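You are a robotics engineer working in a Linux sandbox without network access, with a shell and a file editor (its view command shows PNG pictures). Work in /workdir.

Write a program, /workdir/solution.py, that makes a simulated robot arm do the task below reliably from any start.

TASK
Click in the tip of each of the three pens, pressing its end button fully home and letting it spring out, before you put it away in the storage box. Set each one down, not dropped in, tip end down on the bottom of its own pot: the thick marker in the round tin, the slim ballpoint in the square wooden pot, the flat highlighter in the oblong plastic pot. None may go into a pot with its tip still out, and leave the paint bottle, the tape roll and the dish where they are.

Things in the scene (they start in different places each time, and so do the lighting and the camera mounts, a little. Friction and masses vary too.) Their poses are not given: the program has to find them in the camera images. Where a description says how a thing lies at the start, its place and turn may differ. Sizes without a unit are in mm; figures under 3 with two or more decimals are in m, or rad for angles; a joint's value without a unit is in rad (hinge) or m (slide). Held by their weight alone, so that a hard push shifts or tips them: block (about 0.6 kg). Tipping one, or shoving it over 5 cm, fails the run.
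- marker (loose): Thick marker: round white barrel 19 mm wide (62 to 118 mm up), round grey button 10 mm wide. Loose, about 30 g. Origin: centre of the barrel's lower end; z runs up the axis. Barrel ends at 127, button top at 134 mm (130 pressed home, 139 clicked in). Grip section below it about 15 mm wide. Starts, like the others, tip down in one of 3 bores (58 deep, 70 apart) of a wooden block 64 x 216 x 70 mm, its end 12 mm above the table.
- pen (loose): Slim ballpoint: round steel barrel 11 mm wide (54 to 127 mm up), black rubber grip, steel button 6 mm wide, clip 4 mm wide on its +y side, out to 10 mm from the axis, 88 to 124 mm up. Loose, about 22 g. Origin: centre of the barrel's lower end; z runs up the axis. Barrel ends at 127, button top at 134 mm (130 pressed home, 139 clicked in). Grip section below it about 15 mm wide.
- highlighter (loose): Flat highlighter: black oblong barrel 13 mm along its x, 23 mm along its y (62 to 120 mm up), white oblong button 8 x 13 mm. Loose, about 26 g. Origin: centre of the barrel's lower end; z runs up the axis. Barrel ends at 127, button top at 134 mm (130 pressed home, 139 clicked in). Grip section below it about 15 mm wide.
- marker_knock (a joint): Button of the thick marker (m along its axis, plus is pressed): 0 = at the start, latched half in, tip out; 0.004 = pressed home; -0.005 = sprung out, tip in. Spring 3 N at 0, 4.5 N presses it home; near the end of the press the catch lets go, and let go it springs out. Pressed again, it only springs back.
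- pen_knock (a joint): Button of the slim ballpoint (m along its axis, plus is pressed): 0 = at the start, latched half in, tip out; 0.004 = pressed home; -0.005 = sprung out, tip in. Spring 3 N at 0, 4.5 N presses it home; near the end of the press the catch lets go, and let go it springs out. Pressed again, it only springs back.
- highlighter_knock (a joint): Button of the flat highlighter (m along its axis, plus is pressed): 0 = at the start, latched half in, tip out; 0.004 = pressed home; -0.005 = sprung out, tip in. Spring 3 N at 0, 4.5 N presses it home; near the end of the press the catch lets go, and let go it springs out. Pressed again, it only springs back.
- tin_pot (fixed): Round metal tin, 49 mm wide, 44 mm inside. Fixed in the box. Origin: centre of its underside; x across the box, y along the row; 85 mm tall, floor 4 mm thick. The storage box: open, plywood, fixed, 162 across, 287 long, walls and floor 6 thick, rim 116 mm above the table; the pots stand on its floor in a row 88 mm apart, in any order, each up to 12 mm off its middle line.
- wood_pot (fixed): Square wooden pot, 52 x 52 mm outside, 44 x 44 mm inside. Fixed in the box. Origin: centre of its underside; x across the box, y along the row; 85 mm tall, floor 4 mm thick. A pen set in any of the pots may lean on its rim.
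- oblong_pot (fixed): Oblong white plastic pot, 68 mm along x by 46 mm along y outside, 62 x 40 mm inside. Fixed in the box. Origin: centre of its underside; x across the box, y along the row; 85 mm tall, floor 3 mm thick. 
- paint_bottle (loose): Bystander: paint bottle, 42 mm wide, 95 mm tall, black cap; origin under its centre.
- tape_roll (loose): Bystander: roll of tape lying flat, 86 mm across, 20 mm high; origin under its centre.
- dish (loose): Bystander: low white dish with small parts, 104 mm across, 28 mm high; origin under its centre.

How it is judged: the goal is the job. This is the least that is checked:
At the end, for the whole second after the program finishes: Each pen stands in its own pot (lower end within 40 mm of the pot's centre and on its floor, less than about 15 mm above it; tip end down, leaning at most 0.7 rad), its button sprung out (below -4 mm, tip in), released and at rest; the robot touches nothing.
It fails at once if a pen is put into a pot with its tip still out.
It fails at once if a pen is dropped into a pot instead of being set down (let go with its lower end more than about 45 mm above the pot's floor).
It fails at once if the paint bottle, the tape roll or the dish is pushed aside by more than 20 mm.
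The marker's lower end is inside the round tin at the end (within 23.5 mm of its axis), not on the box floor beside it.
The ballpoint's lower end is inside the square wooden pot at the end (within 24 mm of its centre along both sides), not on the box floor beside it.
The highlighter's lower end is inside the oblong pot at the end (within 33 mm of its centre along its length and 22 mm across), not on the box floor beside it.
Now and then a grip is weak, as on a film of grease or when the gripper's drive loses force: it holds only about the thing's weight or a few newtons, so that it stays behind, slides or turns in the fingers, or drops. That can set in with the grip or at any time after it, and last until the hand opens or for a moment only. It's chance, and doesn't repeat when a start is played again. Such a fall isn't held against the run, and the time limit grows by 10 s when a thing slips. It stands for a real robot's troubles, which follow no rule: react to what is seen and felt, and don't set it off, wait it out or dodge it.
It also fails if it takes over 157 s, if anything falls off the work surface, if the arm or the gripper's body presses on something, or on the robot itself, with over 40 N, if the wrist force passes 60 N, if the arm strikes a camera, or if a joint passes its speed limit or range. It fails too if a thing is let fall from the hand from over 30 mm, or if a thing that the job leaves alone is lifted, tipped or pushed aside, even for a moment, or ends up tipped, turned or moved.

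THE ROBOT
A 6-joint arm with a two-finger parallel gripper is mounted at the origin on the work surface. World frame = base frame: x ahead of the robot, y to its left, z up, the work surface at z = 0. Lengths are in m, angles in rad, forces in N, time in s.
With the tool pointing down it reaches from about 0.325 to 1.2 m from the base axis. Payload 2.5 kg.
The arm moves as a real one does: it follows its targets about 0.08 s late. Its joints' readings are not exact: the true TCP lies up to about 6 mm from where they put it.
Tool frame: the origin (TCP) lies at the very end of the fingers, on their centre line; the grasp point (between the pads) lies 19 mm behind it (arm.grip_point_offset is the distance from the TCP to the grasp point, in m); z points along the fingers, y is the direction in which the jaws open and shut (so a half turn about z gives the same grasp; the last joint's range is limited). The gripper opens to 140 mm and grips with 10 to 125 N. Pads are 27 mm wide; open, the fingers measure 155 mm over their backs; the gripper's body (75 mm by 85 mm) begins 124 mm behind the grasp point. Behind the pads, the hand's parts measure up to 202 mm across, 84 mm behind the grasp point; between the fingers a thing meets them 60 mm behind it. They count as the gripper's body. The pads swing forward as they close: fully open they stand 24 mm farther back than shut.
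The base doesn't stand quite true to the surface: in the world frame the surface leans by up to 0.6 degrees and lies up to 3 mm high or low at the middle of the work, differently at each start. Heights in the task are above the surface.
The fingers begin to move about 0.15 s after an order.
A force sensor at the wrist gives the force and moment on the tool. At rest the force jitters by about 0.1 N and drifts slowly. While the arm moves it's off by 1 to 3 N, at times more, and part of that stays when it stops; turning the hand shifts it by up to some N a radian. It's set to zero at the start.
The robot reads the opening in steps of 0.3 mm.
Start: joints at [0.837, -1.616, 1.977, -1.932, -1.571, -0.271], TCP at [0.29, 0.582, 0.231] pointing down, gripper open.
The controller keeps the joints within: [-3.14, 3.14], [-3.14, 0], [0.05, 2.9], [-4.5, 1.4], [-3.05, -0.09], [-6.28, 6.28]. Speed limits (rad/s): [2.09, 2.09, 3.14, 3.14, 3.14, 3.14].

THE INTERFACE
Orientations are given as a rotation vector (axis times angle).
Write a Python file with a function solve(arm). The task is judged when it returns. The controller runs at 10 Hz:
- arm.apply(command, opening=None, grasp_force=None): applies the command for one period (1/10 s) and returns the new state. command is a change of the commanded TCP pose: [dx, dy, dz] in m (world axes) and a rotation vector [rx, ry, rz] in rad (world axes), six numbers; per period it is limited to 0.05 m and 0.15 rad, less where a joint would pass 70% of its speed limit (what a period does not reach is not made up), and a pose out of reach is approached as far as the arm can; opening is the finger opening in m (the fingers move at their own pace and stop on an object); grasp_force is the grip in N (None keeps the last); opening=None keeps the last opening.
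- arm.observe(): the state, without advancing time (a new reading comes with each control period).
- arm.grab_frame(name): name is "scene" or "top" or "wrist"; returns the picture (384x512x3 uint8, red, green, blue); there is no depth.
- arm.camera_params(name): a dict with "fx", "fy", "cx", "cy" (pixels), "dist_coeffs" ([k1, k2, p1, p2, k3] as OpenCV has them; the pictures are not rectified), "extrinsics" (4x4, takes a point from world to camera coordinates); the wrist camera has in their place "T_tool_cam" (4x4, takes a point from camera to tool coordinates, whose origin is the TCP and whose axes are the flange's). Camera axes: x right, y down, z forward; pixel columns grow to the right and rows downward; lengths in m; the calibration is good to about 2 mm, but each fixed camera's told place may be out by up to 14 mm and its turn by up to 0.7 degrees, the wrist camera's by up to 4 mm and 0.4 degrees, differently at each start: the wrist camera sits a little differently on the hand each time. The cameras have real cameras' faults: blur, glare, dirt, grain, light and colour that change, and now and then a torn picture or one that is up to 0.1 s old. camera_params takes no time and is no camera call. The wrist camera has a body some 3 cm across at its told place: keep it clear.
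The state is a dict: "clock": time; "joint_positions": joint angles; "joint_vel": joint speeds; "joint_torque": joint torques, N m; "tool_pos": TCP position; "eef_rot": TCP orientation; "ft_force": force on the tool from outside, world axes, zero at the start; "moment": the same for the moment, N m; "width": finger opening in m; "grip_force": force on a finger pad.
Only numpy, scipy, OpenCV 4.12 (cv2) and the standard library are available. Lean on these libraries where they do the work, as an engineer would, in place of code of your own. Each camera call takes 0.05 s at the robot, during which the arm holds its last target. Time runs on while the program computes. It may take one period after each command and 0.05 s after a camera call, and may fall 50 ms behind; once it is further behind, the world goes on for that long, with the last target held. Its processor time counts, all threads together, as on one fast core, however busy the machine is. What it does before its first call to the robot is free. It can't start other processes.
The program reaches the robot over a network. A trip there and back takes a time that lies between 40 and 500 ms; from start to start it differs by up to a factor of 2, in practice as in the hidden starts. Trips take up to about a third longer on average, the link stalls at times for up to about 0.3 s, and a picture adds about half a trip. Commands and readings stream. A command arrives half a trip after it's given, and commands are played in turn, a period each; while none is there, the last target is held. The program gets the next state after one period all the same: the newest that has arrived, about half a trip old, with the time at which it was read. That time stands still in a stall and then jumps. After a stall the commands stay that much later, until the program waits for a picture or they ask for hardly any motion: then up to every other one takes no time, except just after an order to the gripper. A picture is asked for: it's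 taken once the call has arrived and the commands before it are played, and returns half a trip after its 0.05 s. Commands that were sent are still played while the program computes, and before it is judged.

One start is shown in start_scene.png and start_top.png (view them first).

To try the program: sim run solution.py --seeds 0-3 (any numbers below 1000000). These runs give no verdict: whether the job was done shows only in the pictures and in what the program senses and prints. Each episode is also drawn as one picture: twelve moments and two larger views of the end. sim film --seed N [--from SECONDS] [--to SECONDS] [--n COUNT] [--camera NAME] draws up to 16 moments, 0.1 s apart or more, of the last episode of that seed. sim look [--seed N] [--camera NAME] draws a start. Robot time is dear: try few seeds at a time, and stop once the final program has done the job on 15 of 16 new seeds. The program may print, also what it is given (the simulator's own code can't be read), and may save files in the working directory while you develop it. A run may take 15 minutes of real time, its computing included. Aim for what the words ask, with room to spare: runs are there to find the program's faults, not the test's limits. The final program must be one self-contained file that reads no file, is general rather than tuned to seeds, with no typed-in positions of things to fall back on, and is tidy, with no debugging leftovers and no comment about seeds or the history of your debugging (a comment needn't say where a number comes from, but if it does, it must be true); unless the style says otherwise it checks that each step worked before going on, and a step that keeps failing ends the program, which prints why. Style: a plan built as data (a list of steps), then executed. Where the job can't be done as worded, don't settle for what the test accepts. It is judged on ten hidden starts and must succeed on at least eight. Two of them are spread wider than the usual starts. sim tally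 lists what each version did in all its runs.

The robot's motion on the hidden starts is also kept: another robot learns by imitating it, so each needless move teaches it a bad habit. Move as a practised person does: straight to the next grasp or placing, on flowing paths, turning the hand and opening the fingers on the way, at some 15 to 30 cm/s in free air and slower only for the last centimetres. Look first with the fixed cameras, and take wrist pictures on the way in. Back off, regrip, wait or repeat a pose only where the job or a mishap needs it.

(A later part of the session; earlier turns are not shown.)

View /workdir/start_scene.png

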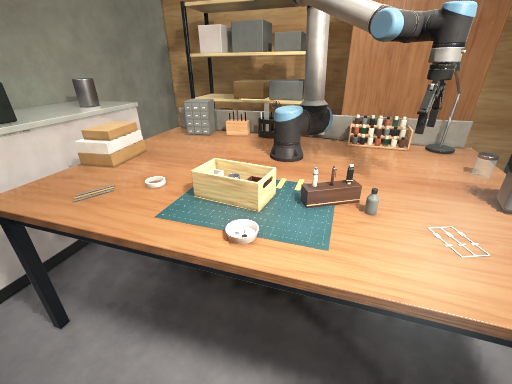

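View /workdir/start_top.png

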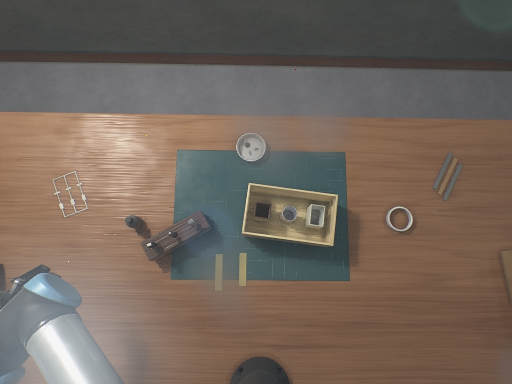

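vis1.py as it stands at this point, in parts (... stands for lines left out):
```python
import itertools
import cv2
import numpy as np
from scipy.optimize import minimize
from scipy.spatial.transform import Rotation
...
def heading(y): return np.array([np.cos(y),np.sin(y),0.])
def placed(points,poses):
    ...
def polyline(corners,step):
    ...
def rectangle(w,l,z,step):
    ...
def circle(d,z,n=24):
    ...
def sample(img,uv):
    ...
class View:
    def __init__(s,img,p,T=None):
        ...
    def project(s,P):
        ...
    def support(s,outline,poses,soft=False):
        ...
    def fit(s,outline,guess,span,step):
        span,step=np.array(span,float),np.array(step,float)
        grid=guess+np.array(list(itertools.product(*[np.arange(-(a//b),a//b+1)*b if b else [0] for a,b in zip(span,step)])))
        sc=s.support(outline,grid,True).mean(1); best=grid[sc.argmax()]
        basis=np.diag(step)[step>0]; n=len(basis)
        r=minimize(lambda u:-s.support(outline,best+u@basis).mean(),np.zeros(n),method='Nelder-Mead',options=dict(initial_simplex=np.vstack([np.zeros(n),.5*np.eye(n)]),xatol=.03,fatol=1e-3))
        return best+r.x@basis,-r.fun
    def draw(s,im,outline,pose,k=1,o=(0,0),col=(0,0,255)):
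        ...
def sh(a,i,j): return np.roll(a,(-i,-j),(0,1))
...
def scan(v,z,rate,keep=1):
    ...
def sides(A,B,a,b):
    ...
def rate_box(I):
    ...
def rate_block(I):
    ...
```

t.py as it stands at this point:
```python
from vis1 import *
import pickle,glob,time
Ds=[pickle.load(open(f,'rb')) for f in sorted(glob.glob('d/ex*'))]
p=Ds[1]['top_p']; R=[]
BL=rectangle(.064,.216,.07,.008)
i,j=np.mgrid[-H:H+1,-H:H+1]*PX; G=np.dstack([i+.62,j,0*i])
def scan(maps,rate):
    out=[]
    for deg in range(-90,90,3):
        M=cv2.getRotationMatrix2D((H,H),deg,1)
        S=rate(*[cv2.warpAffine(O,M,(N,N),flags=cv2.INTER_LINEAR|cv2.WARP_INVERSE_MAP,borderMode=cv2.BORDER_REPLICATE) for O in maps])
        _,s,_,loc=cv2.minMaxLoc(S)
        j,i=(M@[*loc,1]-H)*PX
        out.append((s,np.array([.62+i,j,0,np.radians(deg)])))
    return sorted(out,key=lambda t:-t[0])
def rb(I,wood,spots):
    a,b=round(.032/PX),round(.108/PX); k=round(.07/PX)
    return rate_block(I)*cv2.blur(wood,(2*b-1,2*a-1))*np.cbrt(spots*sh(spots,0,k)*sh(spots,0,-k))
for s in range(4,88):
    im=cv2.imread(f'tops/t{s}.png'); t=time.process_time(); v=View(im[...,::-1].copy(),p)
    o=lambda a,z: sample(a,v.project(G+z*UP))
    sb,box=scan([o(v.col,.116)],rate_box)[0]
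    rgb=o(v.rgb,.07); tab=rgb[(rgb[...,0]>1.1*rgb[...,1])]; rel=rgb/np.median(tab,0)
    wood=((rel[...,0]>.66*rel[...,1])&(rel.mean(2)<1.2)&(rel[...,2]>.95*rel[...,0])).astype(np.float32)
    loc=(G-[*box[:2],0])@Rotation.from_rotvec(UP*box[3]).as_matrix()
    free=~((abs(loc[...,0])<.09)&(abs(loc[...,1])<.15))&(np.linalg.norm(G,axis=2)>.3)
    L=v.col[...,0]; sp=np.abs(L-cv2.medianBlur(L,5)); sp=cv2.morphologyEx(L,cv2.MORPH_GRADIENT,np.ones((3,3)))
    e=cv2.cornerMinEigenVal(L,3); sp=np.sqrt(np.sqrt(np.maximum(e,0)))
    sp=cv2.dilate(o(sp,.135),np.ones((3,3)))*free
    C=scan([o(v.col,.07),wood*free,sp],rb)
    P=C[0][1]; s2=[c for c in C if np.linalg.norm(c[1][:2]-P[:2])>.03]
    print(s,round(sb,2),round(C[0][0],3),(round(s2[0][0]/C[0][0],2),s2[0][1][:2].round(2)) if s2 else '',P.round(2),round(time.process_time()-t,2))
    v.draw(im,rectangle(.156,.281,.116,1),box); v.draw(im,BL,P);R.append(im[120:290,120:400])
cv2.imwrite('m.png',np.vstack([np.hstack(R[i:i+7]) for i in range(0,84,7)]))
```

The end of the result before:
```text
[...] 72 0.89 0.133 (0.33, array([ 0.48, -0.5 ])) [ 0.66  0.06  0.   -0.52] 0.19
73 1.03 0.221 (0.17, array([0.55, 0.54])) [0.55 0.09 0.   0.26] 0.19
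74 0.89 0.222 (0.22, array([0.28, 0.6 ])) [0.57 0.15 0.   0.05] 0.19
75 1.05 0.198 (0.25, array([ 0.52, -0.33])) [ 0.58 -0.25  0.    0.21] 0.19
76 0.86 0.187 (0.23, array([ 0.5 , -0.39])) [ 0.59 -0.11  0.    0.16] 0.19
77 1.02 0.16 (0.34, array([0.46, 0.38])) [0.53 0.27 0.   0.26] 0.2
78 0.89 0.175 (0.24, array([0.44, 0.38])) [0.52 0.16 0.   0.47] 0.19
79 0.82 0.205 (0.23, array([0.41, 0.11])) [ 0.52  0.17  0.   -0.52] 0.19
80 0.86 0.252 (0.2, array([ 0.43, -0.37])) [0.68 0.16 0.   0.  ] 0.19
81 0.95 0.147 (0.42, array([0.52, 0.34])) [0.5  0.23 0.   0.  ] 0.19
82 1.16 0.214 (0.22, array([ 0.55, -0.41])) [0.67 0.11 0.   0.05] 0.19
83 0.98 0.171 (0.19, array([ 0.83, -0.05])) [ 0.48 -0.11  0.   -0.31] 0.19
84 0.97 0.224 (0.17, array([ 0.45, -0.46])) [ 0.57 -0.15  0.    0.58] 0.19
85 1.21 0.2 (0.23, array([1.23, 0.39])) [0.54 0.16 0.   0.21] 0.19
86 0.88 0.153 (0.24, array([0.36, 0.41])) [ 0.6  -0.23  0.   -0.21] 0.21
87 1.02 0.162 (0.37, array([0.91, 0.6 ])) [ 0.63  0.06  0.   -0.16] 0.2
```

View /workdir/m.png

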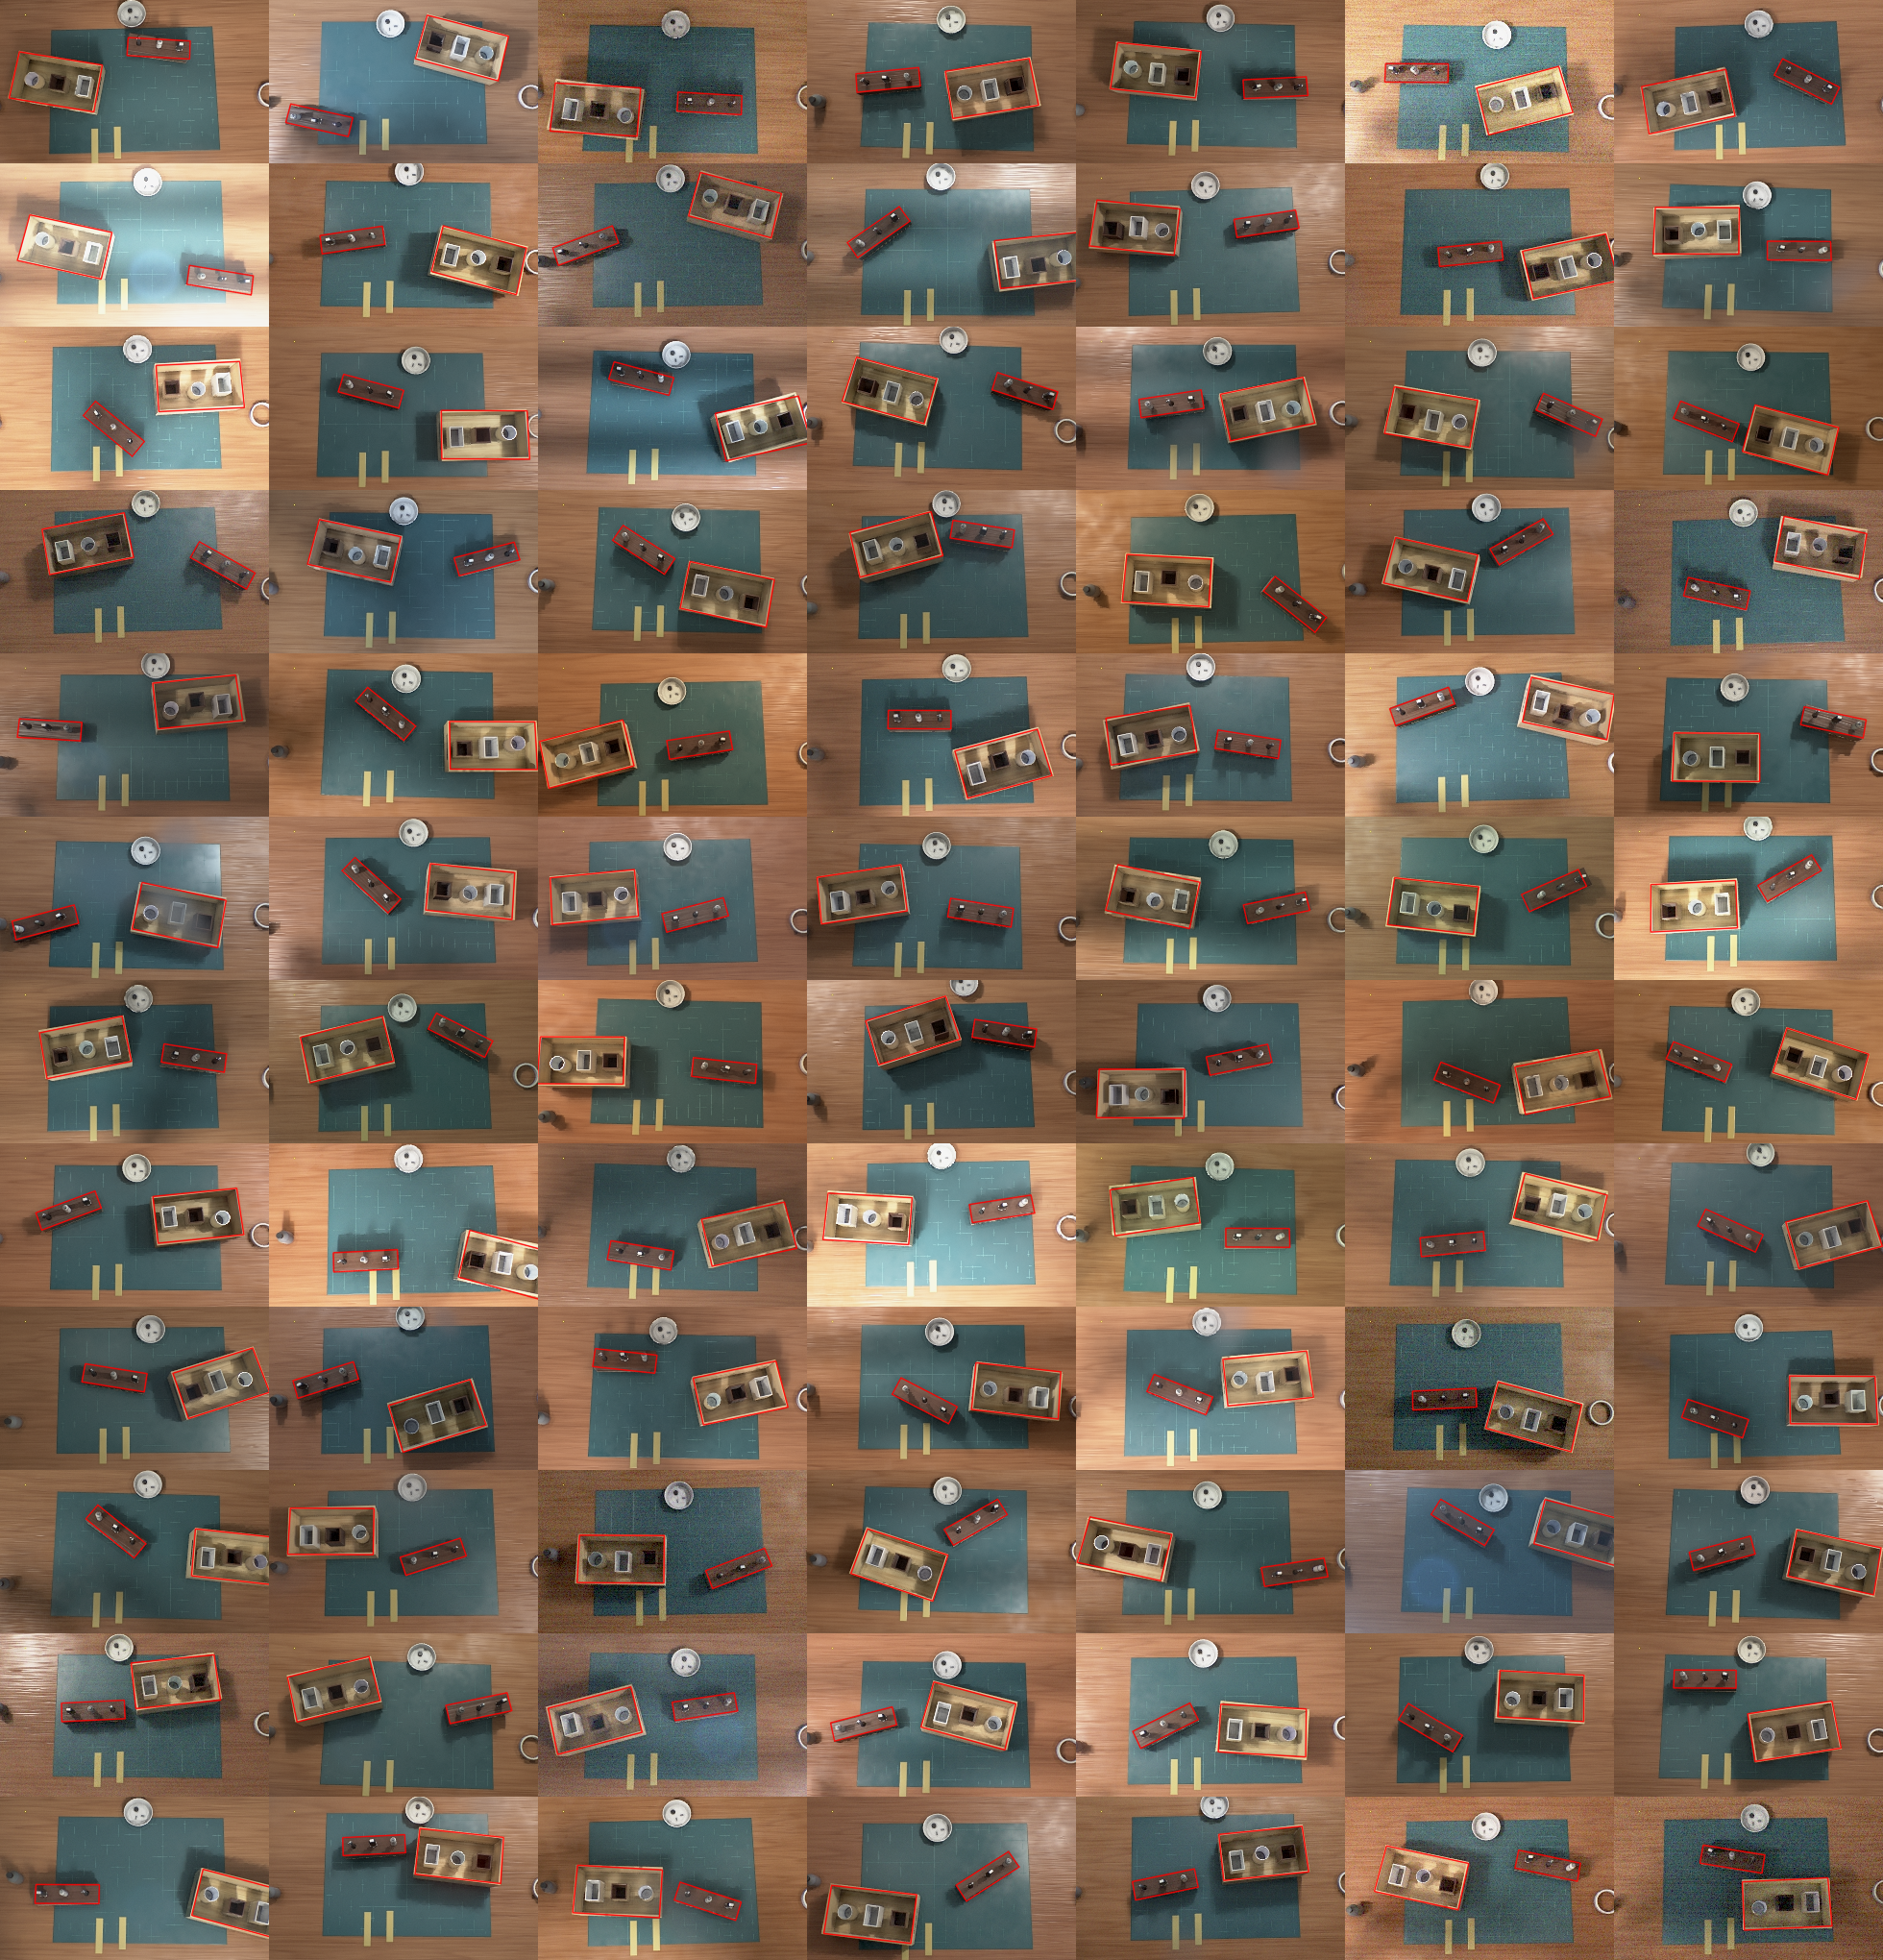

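```bash
cd /workdir; cat > solution.py <<'E'
"""Click in three pens that stand in a block and set each one down in its own pot."""
import itertools
from dataclasses import dataclass

import cv2
import numpy as np
from scipy.optimize import minimize
from scipy.spatial.transform import Rotation

cv2.setNumThreads(1)

# ---------------------------------------------------------------- the things (m)
# A pose is (x, y, z, yaw). The block's and the box's z is that of the table under them.

UP = np.array([0.0, 0.0, 1.0])
BLOCK_WIDTH, BLOCK_LENGTH, BLOCK_HEIGHT = 0.064, 0.216, 0.070
BORE_PITCH, BORE_FLOOR = 0.070, 0.012
BOX_WIDTH, BOX_LENGTH, BOX_HEIGHT, BOX_WALL = 0.162, 0.287, 0.116, 0.006
POT_PITCH, POT_RIM, POT_FLOOR = 0.088, 0.091, 0.010
BUTTON_TOP, BUTTON_OUT, BUTTON_STROKE = 0.134, 0.139, 0.004
PAD_WIDTH, PAD_THICKNESS = 0.027, 0.0075


@dataclass(frozen=True)
class Pen:
    barrel: tuple    # size along x and y; one number if round
    shoulder: float  # height at which the barrel starts to narrow
    button: tuple
    pot: str


PENS = {
    "marker": Pen((0.019,), 0.118, (0.010,), "tin"),
    "ballpoint": Pen((0.011,), 0.127, (0.006,), "wooden pot"),
    "highlighter": Pen((0.013, 0.023), 0.120, (0.008, 0.013), "oblong pot"),
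}
POTS = {  # outside, inside
    "tin": ((0.049,), (0.044,)),
    "wooden pot": ((0.052, 0.052), (0.044, 0.044)),
    "oblong pot": ((0.068, 0.046), (0.062, 0.040)),
}


class StepFailed(Exception):
    """A step's check did not pass."""


# ---------------------------------------------------------------- geometry

def heading(yaw):
    return np.array([np.cos(yaw), np.sin(yaw), 0.0])


def wrap(angle, period=2 * np.pi):
    return (angle + period / 2) % period - period / 2


def placed(points, poses):
    """Body points in the world, for each pose: shape (poses, points, 3)."""
    poses = np.atleast_2d(poses)
    c, s = np.cos(poses[:, 3:]), np.sin(poses[:, 3:])
    x, y, z = np.reshape(points, (-1, 3)).T
    return np.stack([c * x - s * y + poses[:, :1], s * x + c * y + poses[:, 1:2], z + poses[:, 2:3]], -1)


def child(pose, offset):
    """The pose that lies at `offset` in the frame of `pose`."""
    return np.append(placed(offset, pose)[0, 0], pose[3])


def local(point, pose):
    return Rotation.from_rotvec(-pose[3] * UP).apply(point - pose[:3])


def polyline(corners, step):
    """An outline: short segments of about `step`, shape (segments, 2, 3)."""
    runs = [np.linspace(a, b, max(1, round(np.linalg.norm(np.subtract(b, a)) / step)) + 1)
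            for a, b in zip(corners[:-1], corners[1:])]
    return np.concatenate([np.stack([run[:-1], run[1:]], 1) for run in runs])


def ring(size, z, step):
    """Outline of a level circle (one size) or rectangle (two sizes)."""
    if len(size) == 1:
        turns = np.linspace(0, 2 * np.pi, round(np.pi * size[0] / step) + 1)
        return polyline([heading(a) * size[0] / 2 + z * UP for a in turns], np.inf)
    signs = ((1, 1), (-1, 1), (-1, -1), (1, -1), (1, 1))
    return polyline([(sx * size[0] / 2, sy * size[1] / 2, z) for sx, sy in signs], step)


def pot_outline(name, step):
    return np.concatenate([ring(size, POT_RIM, step) for size in POTS[name]])


def pen_outline(pen, eye, button_top):
    """The button's top and the barrel's two flanks as seen from `eye` (in the pen's frame)."""
    section = ring(pen.barrel, 0.0, 0.001)[:, 0]
    flank = section[np.argmax(section @ np.cross(UP, eye))]
    flanks = [polyline([side * flank + 0.070 * UP, side * flank + pen.shoulder * UP], 0.006) for side in (1, -1)]
    return np.concatenate([ring(pen.button, button_top, 0.001), *flanks])


# ---------------------------------------------------------------- pictures

def sample(image, pixels):
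    pixels = np.asarray(pixels, np.float32)
    return cv2.remap(image, pixels if pixels.ndim == 3 else pixels[None], None, cv2.INTER_LINEAR)


class View:
    """A picture, the camera that took it, and the fitting of outlines to its edges."""

    def __init__(self, picture, params, camera_to_world):
        self.params, self.camera_to_world = params, camera_to_world
        rgb = cv2.GaussianBlur(picture.astype(np.float32), (0, 0), 0.8)
        self.rgb = rgb / max(np.percentile(rgb[::4, ::4], 90), 1.0)
        opponent = np.array([[0.33, 0.33, 0.33], [0.8, -0.8, 0.0], [0.4, 0.4, -0.8]])
        self.colour = cv2.transform(np.sqrt(self.rgb + 0.02), opponent)  # light, red, yellow
        gx, gy = (cv2.Sobel(self.colour, cv2.CV_32F, *order, scale=1 / 8) for order in ((1, 0), (0, 1)))
        xx, yy, xy = (cv2.transform(product, np.ones((1, 3))) for product in (gx * gx, gy * gy, gx * gy))
        # Edge direction as a doubled angle, so that an edge counts whichever side is the lighter.
        self.edges = np.dstack([xx - yy, 2 * xy]) / ((xx + yy + 1e-4) ** 0.75)[..., None]
        self.soft_edges = cv2.GaussianBlur(self.edges, (0, 0), 1.5)

    @property
    def eye(self):
        return self.camera_to_world[:3, 3]

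    def project(self, points):
        p = self.params
        seen = (points - self.eye) @ self.camera_to_world[:3, :3]
        xy = seen[..., :2] / seen[..., 2:]
        r2 = xy[..., :1] ** 2 + xy[..., 1:] ** 2
        k1, k2, _, _, k3 = p["dist_coeffs"]
        return xy * (1 + r2 * (k1 + r2 * (k2 + r2 * k3))) * (p["fx"], p["fy"]) + (p["cx"], p["cy"])

    def support(self, outline, poses, edges):
        """How well the picture's edges follow the outline, for each pose."""
        pixels = self.project(placed(outline, poses))
        a, b = pixels[:, ::2], pixels[:, 1::2]
        found = sample(edges, (a + b) / 2)
        tx, ty = np.moveaxis(b - a, -1, 0)
        return ((found[..., 0] * (ty * ty - tx * tx) - found[..., 1] * 2 * tx * ty) / (tx * tx + ty * ty + 1e-9)).mean(1)

    def fit(self, outline, guess, span, step):
        """Best pose within `span` of the guess, and its support. A zero step fixes that coordinate."""
        axes = [np.arange(-(s // d), s // d + 1) * d if d else [0.0] for s, d in zip(span, step)]
        grid = guess + np.stack(np.meshgrid(*axes), -1).reshape(-1, 4)
        start = grid[self.support(outline, grid, self.soft_edges).argmax()]
        basis = np.diag(step)[np.nonzero(step)]
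        simplex = np.vstack([np.zeros(len(basis)), 0.5 * np.eye(len(basis))])
        best = minimize(lambda u: -self.support(outline, start + u @ basis, self.edges)[0], simplex[0],
                        method="Nelder-Mead", options=dict(initial_simplex=simplex, xatol=0.03, fatol=1e-3))
        return start + best.x @ basis, -best.fun


def assign(names, fits):
    """Give each name its own slot; fits[name][slot] is (pose, score). Returns the poses and the lead."""
    ranked = sorted(((sum(fits[name][slot][1] for name, slot in zip(names, slots)), slots)
                     for slots in itertools.permutations(range(len(names)))), reverse=True)
    return {name: fits[name][slot][0] for name, slot in zip(names, ranked[0][1])}, ranked[0][0] - ranked[1][0]


# ---------------------------------------------------------------- the top camera's survey

CELL, HALF_CELLS = 0.004, 135
MAP_CENTRE = np.array([0.62, 0.0, 0.0])  # middle of the arm's working range
MAP = MAP_CENTRE + CELL * np.dstack([*np.mgrid[-HALF_CELLS:HALF_CELLS + 1, -HALF_CELLS:HALF_CELLS + 1],
                                     np.zeros((2 * HALF_CELLS + 1,) * 2)])


def shifted(image, rows, columns):
    return np.roll(image, (-rows, -columns), (0, 1))


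def scan(maps, rate):
    """Turn the maps through half a turn and return the pose that `rate` likes best, and its score."""
    found = []
    for degrees in range(-90, 90, 3):
        turn = cv2.getRotationMatrix2D((HALF_CELLS, HALF_CELLS), degrees, 1)
        turned = [cv2.warpAffine(m, turn, m.shape[:2], flags=cv2.INTER_LINEAR | cv2.WARP_INVERSE_MAP,
                                 borderMode=cv2.BORDER_REPLICATE) for m in maps]
        _, score, _, cell = cv2.minMaxLoc(rate(*turned))
        y, x = (turn @ (*cell, 1) - HALF_CELLS) * CELL
        found.append((np.append(MAP_CENTRE + (x, y, 0), np.radians(degrees)), score))
    return max(found, key=lambda f: f[1])


def rate_rectangle(image, width, length, contrast):
    """Score of a rectangle centred on each cell: all four sides have to show contrast."""
    a, b = round(width / 2 / CELL), round(length / 2 / CELL)
    long_side = contrast(cv2.blur(image, (2 * b - 3, 1)), 1, 0)
    short_side = contrast(cv2.blur(image, (1, 2 * a - 3)), 0, 1)
    sides = [shifted(long_side, a, 0), shifted(long_side, -a, 0), shifted(short_side, 0, b), shifted(short_side, 0, -b)]
    return sum(sides) / 4 + np.minimum.reduce(sides)


def find_box(view):
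    """The box is a thin, light, yellowish rectangle at the height of its rim."""
    def ridge(m, i, j):
        return np.sqrt(np.maximum(2 * m - shifted(m, 2 * i, 2 * j) - shifted(m, -2 * i, -2 * j), 0))

    colour = sample(view.colour, view.project(MAP + BOX_HEIGHT * UP))
    box, score = scan([colour[..., 0] + 0.5 * colour[..., 2]],
                      lambda m: rate_rectangle(m, BOX_WIDTH - BOX_WALL, BOX_LENGTH - BOX_WALL, ridge))
    if score < 0.4:
        raise StepFailed("the box is not seen")
    return box


def find_block(view, box):
    """The block is a rectangle of greyer wood than the table, with three spots above it."""
    def edge(m, i, j):
        return np.sqrt(np.sqrt(cv2.transform((shifted(m, i, j) - shifted(m, -i, -j)) ** 2, np.ones((1, 3)))))

    def rate(colour, wood, spots):
        pitch = round(BORE_PITCH / CELL)
        return (rate_rectangle(colour, BLOCK_WIDTH, BLOCK_LENGTH, edge)
                * cv2.blur(wood, (round(BLOCK_LENGTH / CELL) - 1, round(BLOCK_WIDTH / CELL) - 1))
                * np.cbrt(spots * shifted(spots, 0, pitch) * shifted(spots, 0, -pitch)))

    in_box = np.abs(local(MAP.reshape(-1, 3), box)[:, :2]) < (BOX_WIDTH / 2 + 0.008, BOX_LENGTH / 2 + 0.008)
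    free = ~in_box.all(1).reshape(MAP.shape[:2]) & (np.linalg.norm(MAP, axis=2) > 0.3)
    face = view.project(MAP + BLOCK_HEIGHT * UP)
    rgb = sample(view.rgb, face)
    r, g, b = np.moveaxis(rgb / np.median(rgb[rgb[..., 0] > 1.1 * rgb[..., 1]], 0), -1, 0)
    wood = free & (r > 0.66 * g) & (b > 0.95 * r) & (r + g + b < 3.6)
    corners = np.maximum(cv2.cornerMinEigenVal(view.colour[..., 0], 3), 0) ** 0.25
    spots = cv2.dilate(sample(corners, view.project(MAP + BUTTON_TOP * UP)), np.ones((3, 3))) * free
    block, score = scan([sample(view.colour, face), wood.astype(np.float32), spots], rate)
    if score < 0.06:
        raise StepFailed("the block is not seen")
    return block


def find_pots(view, box):
    """Which pot stands where: by the shape of the rim, and the wooden one by being dark."""
    slots = [child(box, (0, k * POT_PITCH, 0)) for k in (-1, 0, 1)]
    light = np.array([sample(view.colour, view.project(placed(ring((0.03,), POT_RIM, 0.003), s)))[..., 0].mean()
                      for s in slots])
    fits = {name: [view.fit(pot_outline(name, 0.004), s, (0.016, 0.006, 0, 0), (0.002, 0.002, 0, 0)) for s in slots]
            for name in POTS}
    fits["wooden pot"] = [(pose, score + light.mean() - l) for (pose, score), l in zip(fits["wooden pot"], light)]
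    return assign(list(POTS), fits)
E
cat > dbg.py <<'E'
from solution import *
import pickle,glob,time
np.set_printoptions(precision=4,suppress=True,linewidth=170)
def draw(v,im,outline,pose,k=1,o=(0,0),col=(0,0,255)):
    for a,b in ((v.project(placed(outline,pose))[0]-o+.5)*k-.5).reshape(-1,2,2): cv2.line(im,tuple((a*16).astype(int).tolist()),tuple((b*16).astype(int).tolist()),col,1,cv2.LINE_AA,4)
def big(rgb,k): 
    im=rgb[...,::-1]; g=max(1,200/np.percentile(im,95))
    return cv2.resize(np.clip(im*g,0,255).astype(np.uint8),None,fx=k,fy=k,interpolation=cv2.INTER_CUBIC)
def tile(R,n,f='m.png'):
    R=list(R)
    while len(R)%n: R.append(R[0]*0)
    cv2.imwrite(f,np.vstack([np.hstack(R[i:i+n]) for i in range(0,len(R),n)]))
def Tof(s):
    T=np.eye(4); T[:3,:3]=Rotation.from_rotvec(s['eef_rot']).as_matrix(); T[:3,3]=s['tool_pos']; return T
E
cat > t.py <<'E'
from dbg import *
Ds=[pickle.load(open(f,'rb')) for f in sorted(glob.glob('d/ex*'))]
p=Ds[1]['top_p']; R=[];L=[]
for s in range(4,88):
    rgb=cv2.imread(f'tops/t{s}.png')[...,::-1].copy(); v=View(rgb,p,np.linalg.inv(p['extrinsics']))
    box=find_box(v); pots,lead=find_pots(v,box); L.append(round(lead,2)); im=big(rgb,2)
    for n,q in pots.items(): draw(v,im,ring(POTS[n][0],POT_RIM,.004),q,2)
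    u,w=(v.project(box[:3]+.1*UP)*2).astype(int); R.append(im[w-70:w+70,u-110:u+110])
tile(R,8); print(np.array(L))
R=[]
for D in Ds:
    bc,by,kc,ky=D['c']; p=D['wrist_p']
    for k in (1,2,3):
        rgb,s=D['w'][k][:2]; t=time.process_time(); v=View(rgb,p,Tof(s)@p['T_tool_cam']); im=big(rgb,2)
        if k==1:
            o=np.concatenate([ring((BOX_WIDTH,BOX_LENGTH),BOX_HEIGHT,.01),ring((.15,.275),BOX_HEIGHT,.01)])
            box,sc=v.fit(o,np.r_[bc[:2],0,by],(.036,.036,0,.08),(.004,.004,.004,.025)); print('box',box,sc); draw(v,im,o,box,2)
            pots,lead=find_pots(v,box); print(lead,{n:local(q[:3],box) for n,q in pots.items()})
            for n,q in pots.items(): draw(v,im,pot_outline(n,.004),q,2)
        else:
            o=ring((.064,.216),.07,.008)
            b,sc=v.fit(o,np.r_[kc[:2],0,ky],(.036,.036,0,.1),(.004,.004,.004,.025)); print('block',b,sc); draw(v,im,o,b,2)
            sl=[child(b,(0,j*.07,.012)) for j in(-1,0,1)]
            fits={n:[v.fit(pen_outline(P,local(v.eye,q),.134),q,(.004,.004,0,.5),(.001,.001,0,.12*(len(P.button)-1))) for q in sl] for n,P in PENS.items()}
            print(np.array([[f[1] for f in fits[n]] for n in PENS]))
            pens,lead=assign(list(PENS),fits); print(lead,{n:(local(q[:3],b),round(q[3]-b[3],2)) for n,q in pens.items()},time.process_time()-t)
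            for n,q in pens.items(): draw(v,im,pen_outline(PENS[n],local(v.eye,q),.134),q,2)
        R.append(im[:480,200:900])
tile(R,3,'m2.png')
E
python3 t.py
```

View /workdir/m.png

View /workdir/m2.png

```text
[0.26 0.2  0.22 0.28 0.27 0.22 0.27 0.19 0.29 0.22 0.27 0.25 0.27 0.15 0.19 0.26 0.2  0.25 0.27 0.26 0.24 0.26 0.21 0.23 0.25 0.27 0.26 0.16 0.25 0.27 0.26 0.24 0.25
 0.22 0.27 0.18 0.25 0.26 0.29 0.21 0.28 0.21 0.2  0.28 0.3  0.24 0.23 0.16 0.26 0.27 0.25 0.25 0.22 0.17 0.17 0.26 0.27 0.23 0.26 0.27 0.21 0.23 0.24 0.26 0.27 0.28
 0.23 0.28 0.19 0.27 0.19 0.23 0.27 0.21 0.25 0.28 0.27 0.21 0.26 0.19 0.29 0.25 0.22 0.23]
box [ 0.6324 -0.2378  0.0041 -0.0675] 0.278907517615306
0.3948842443191539 {'tin': array([-0.0083,  0.0879,  0.    ]), 'wooden pot': array([-0.0004, -0.0878,  0.    ]), 'oblong pot': array([0.0054, 0.0002, 0.    ])}
block [0.6091 0.0959 0.0031 0.3517] 0.23084424752171198
[[0.1646 0.1281 0.1917]
 [0.0781 0.1482 0.178 ]
 [0.1339 0.111  0.2897]]
0.10662235994795705 {'marker': (array([ 0.0003, -0.0706,  0.012 ]), np.float64(0.0)), 'ballpoint': (array([ 0.0001, -0.0004,  0.012 ]), np.float64(0.0)), 'highlighter': (array([0.0003, 0.0695, 0.012 ]), np.float64(0.15))} 0.09178332099999942
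block [0.6092 0.0959 0.0023 0.3546] 0.20915665300390918
[[0.2235 0.1215 0.2116]
 [0.11   0.122  0.0895]
 [0.1373 0.0957 0.2571]]
0.11395290860068025 {'marker': (array([-0.0005, -0.0705,  0.012 ]), np.float64(0.0)), 'ballpoint': (array([ 0.0001, -0.0006,  0.012 ]), np.float64(0.0)), 'highlighter': (array([0.0002, 0.0703, 0.012 ]), np.float64(0.14))} 0.08957672899999913
box [ 0.5175  0.2994 -0.0048  0.1268] 0.15819865188640556
0.091146296536054 {'tin': array([-0.0058, -0.0077,  0.    ]), 'wooden pot': array([0.0016, 0.0857, 0.    ]), 'oblong pot': array([ 0.0026, -0.0803,  0.    ])}
block [ 0.4673 -0.1198  0.0046  0.0159] 0.2009039207184274
[[0.1541 0.1647 0.1079]
 [0.1524 0.0836 0.1196]
 [0.1949 0.1023 0.1275]]
0.03457790220829593 {'marker': (array([-0.0021, -0.0014,  0.012 ]), np.float64(0.0)), 'ballpoint': (array([-0.0005,  0.0693,  0.012 ]), np.float64(0.0)), 'highlighter': (array([-0.0001, -0.0704,  0.012 ]), np.float64(-0.25))} 0.09482290400000082
block [ 0.4668 -0.12    0.004   0.0189] 0.21222823343784425
[[0.1474 0.1577 0.0962]
 [0.115  0.0729 0.1391]
 [0.1875 0.1038 0.0758]]
0.09391057160002814 {'marker': (array([-0.0008, -0.0004,  0.012 ]), np.float64(0.0)), 'ballpoint': (array([-0.0006,  0.0698,  0.012 ]), np.float64(0.0)), 'highlighter': (array([-0.0003, -0.0712,  0.012 ]), np.float64(-0.28))} 0.08794998700000001
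box [ 0.553   0.2836  0.0039 -0.2847] 0.21287408768643312
0.3491702685750513 {'tin': array([0.0102, 0.0059, 0.    ]), 'wooden pot': array([ 0.0096, -0.082 ,  0.    ]), 'oblong pot': array([-0.0096,  0.094 ,  0.    ])}
block [ 0.4551  0.3597  0.0007 -0.2865] 0.13391953958790176
[[ 0.0237  0.0042  0.0312]
 [ 0.021  -0.0003  0.0266]
 [ 0.0363  0.0218  0.032 ]]
0.0019297274507407841 {'marker': (array([-0.0033,  0.0718,  0.012 ]), np.float64(0.0)), 'ballpoint': (array([-0.0005, -0.0707,  0.012 ]), np.float64(0.0)), 'highlighter': (array([-0.0006,  0.0133,  0.012 ]), np.float64(0.26))} 0.0937256909999995
block [ 0.4503  0.3616  0.0028 -0.2837] 0.12462106406888367
[[ 0.0268 -0.0027  0.0222]
 [ 0.0106 -0.009   0.0097]
 [ 0.0428  0.0115  0.0278]]
0.006242414631043129 {'marker': (array([0.006 , 0.0637, 0.012 ]), np.float64(0.0)), 'ballpoint': (array([-0.0036, -0.0023,  0.012 ]), np.float64(0.0)), 'highlighter': (array([-0.0066, -0.068 ,  0.012 ]), np.float64(0.28))} 0.09913044700000029
```

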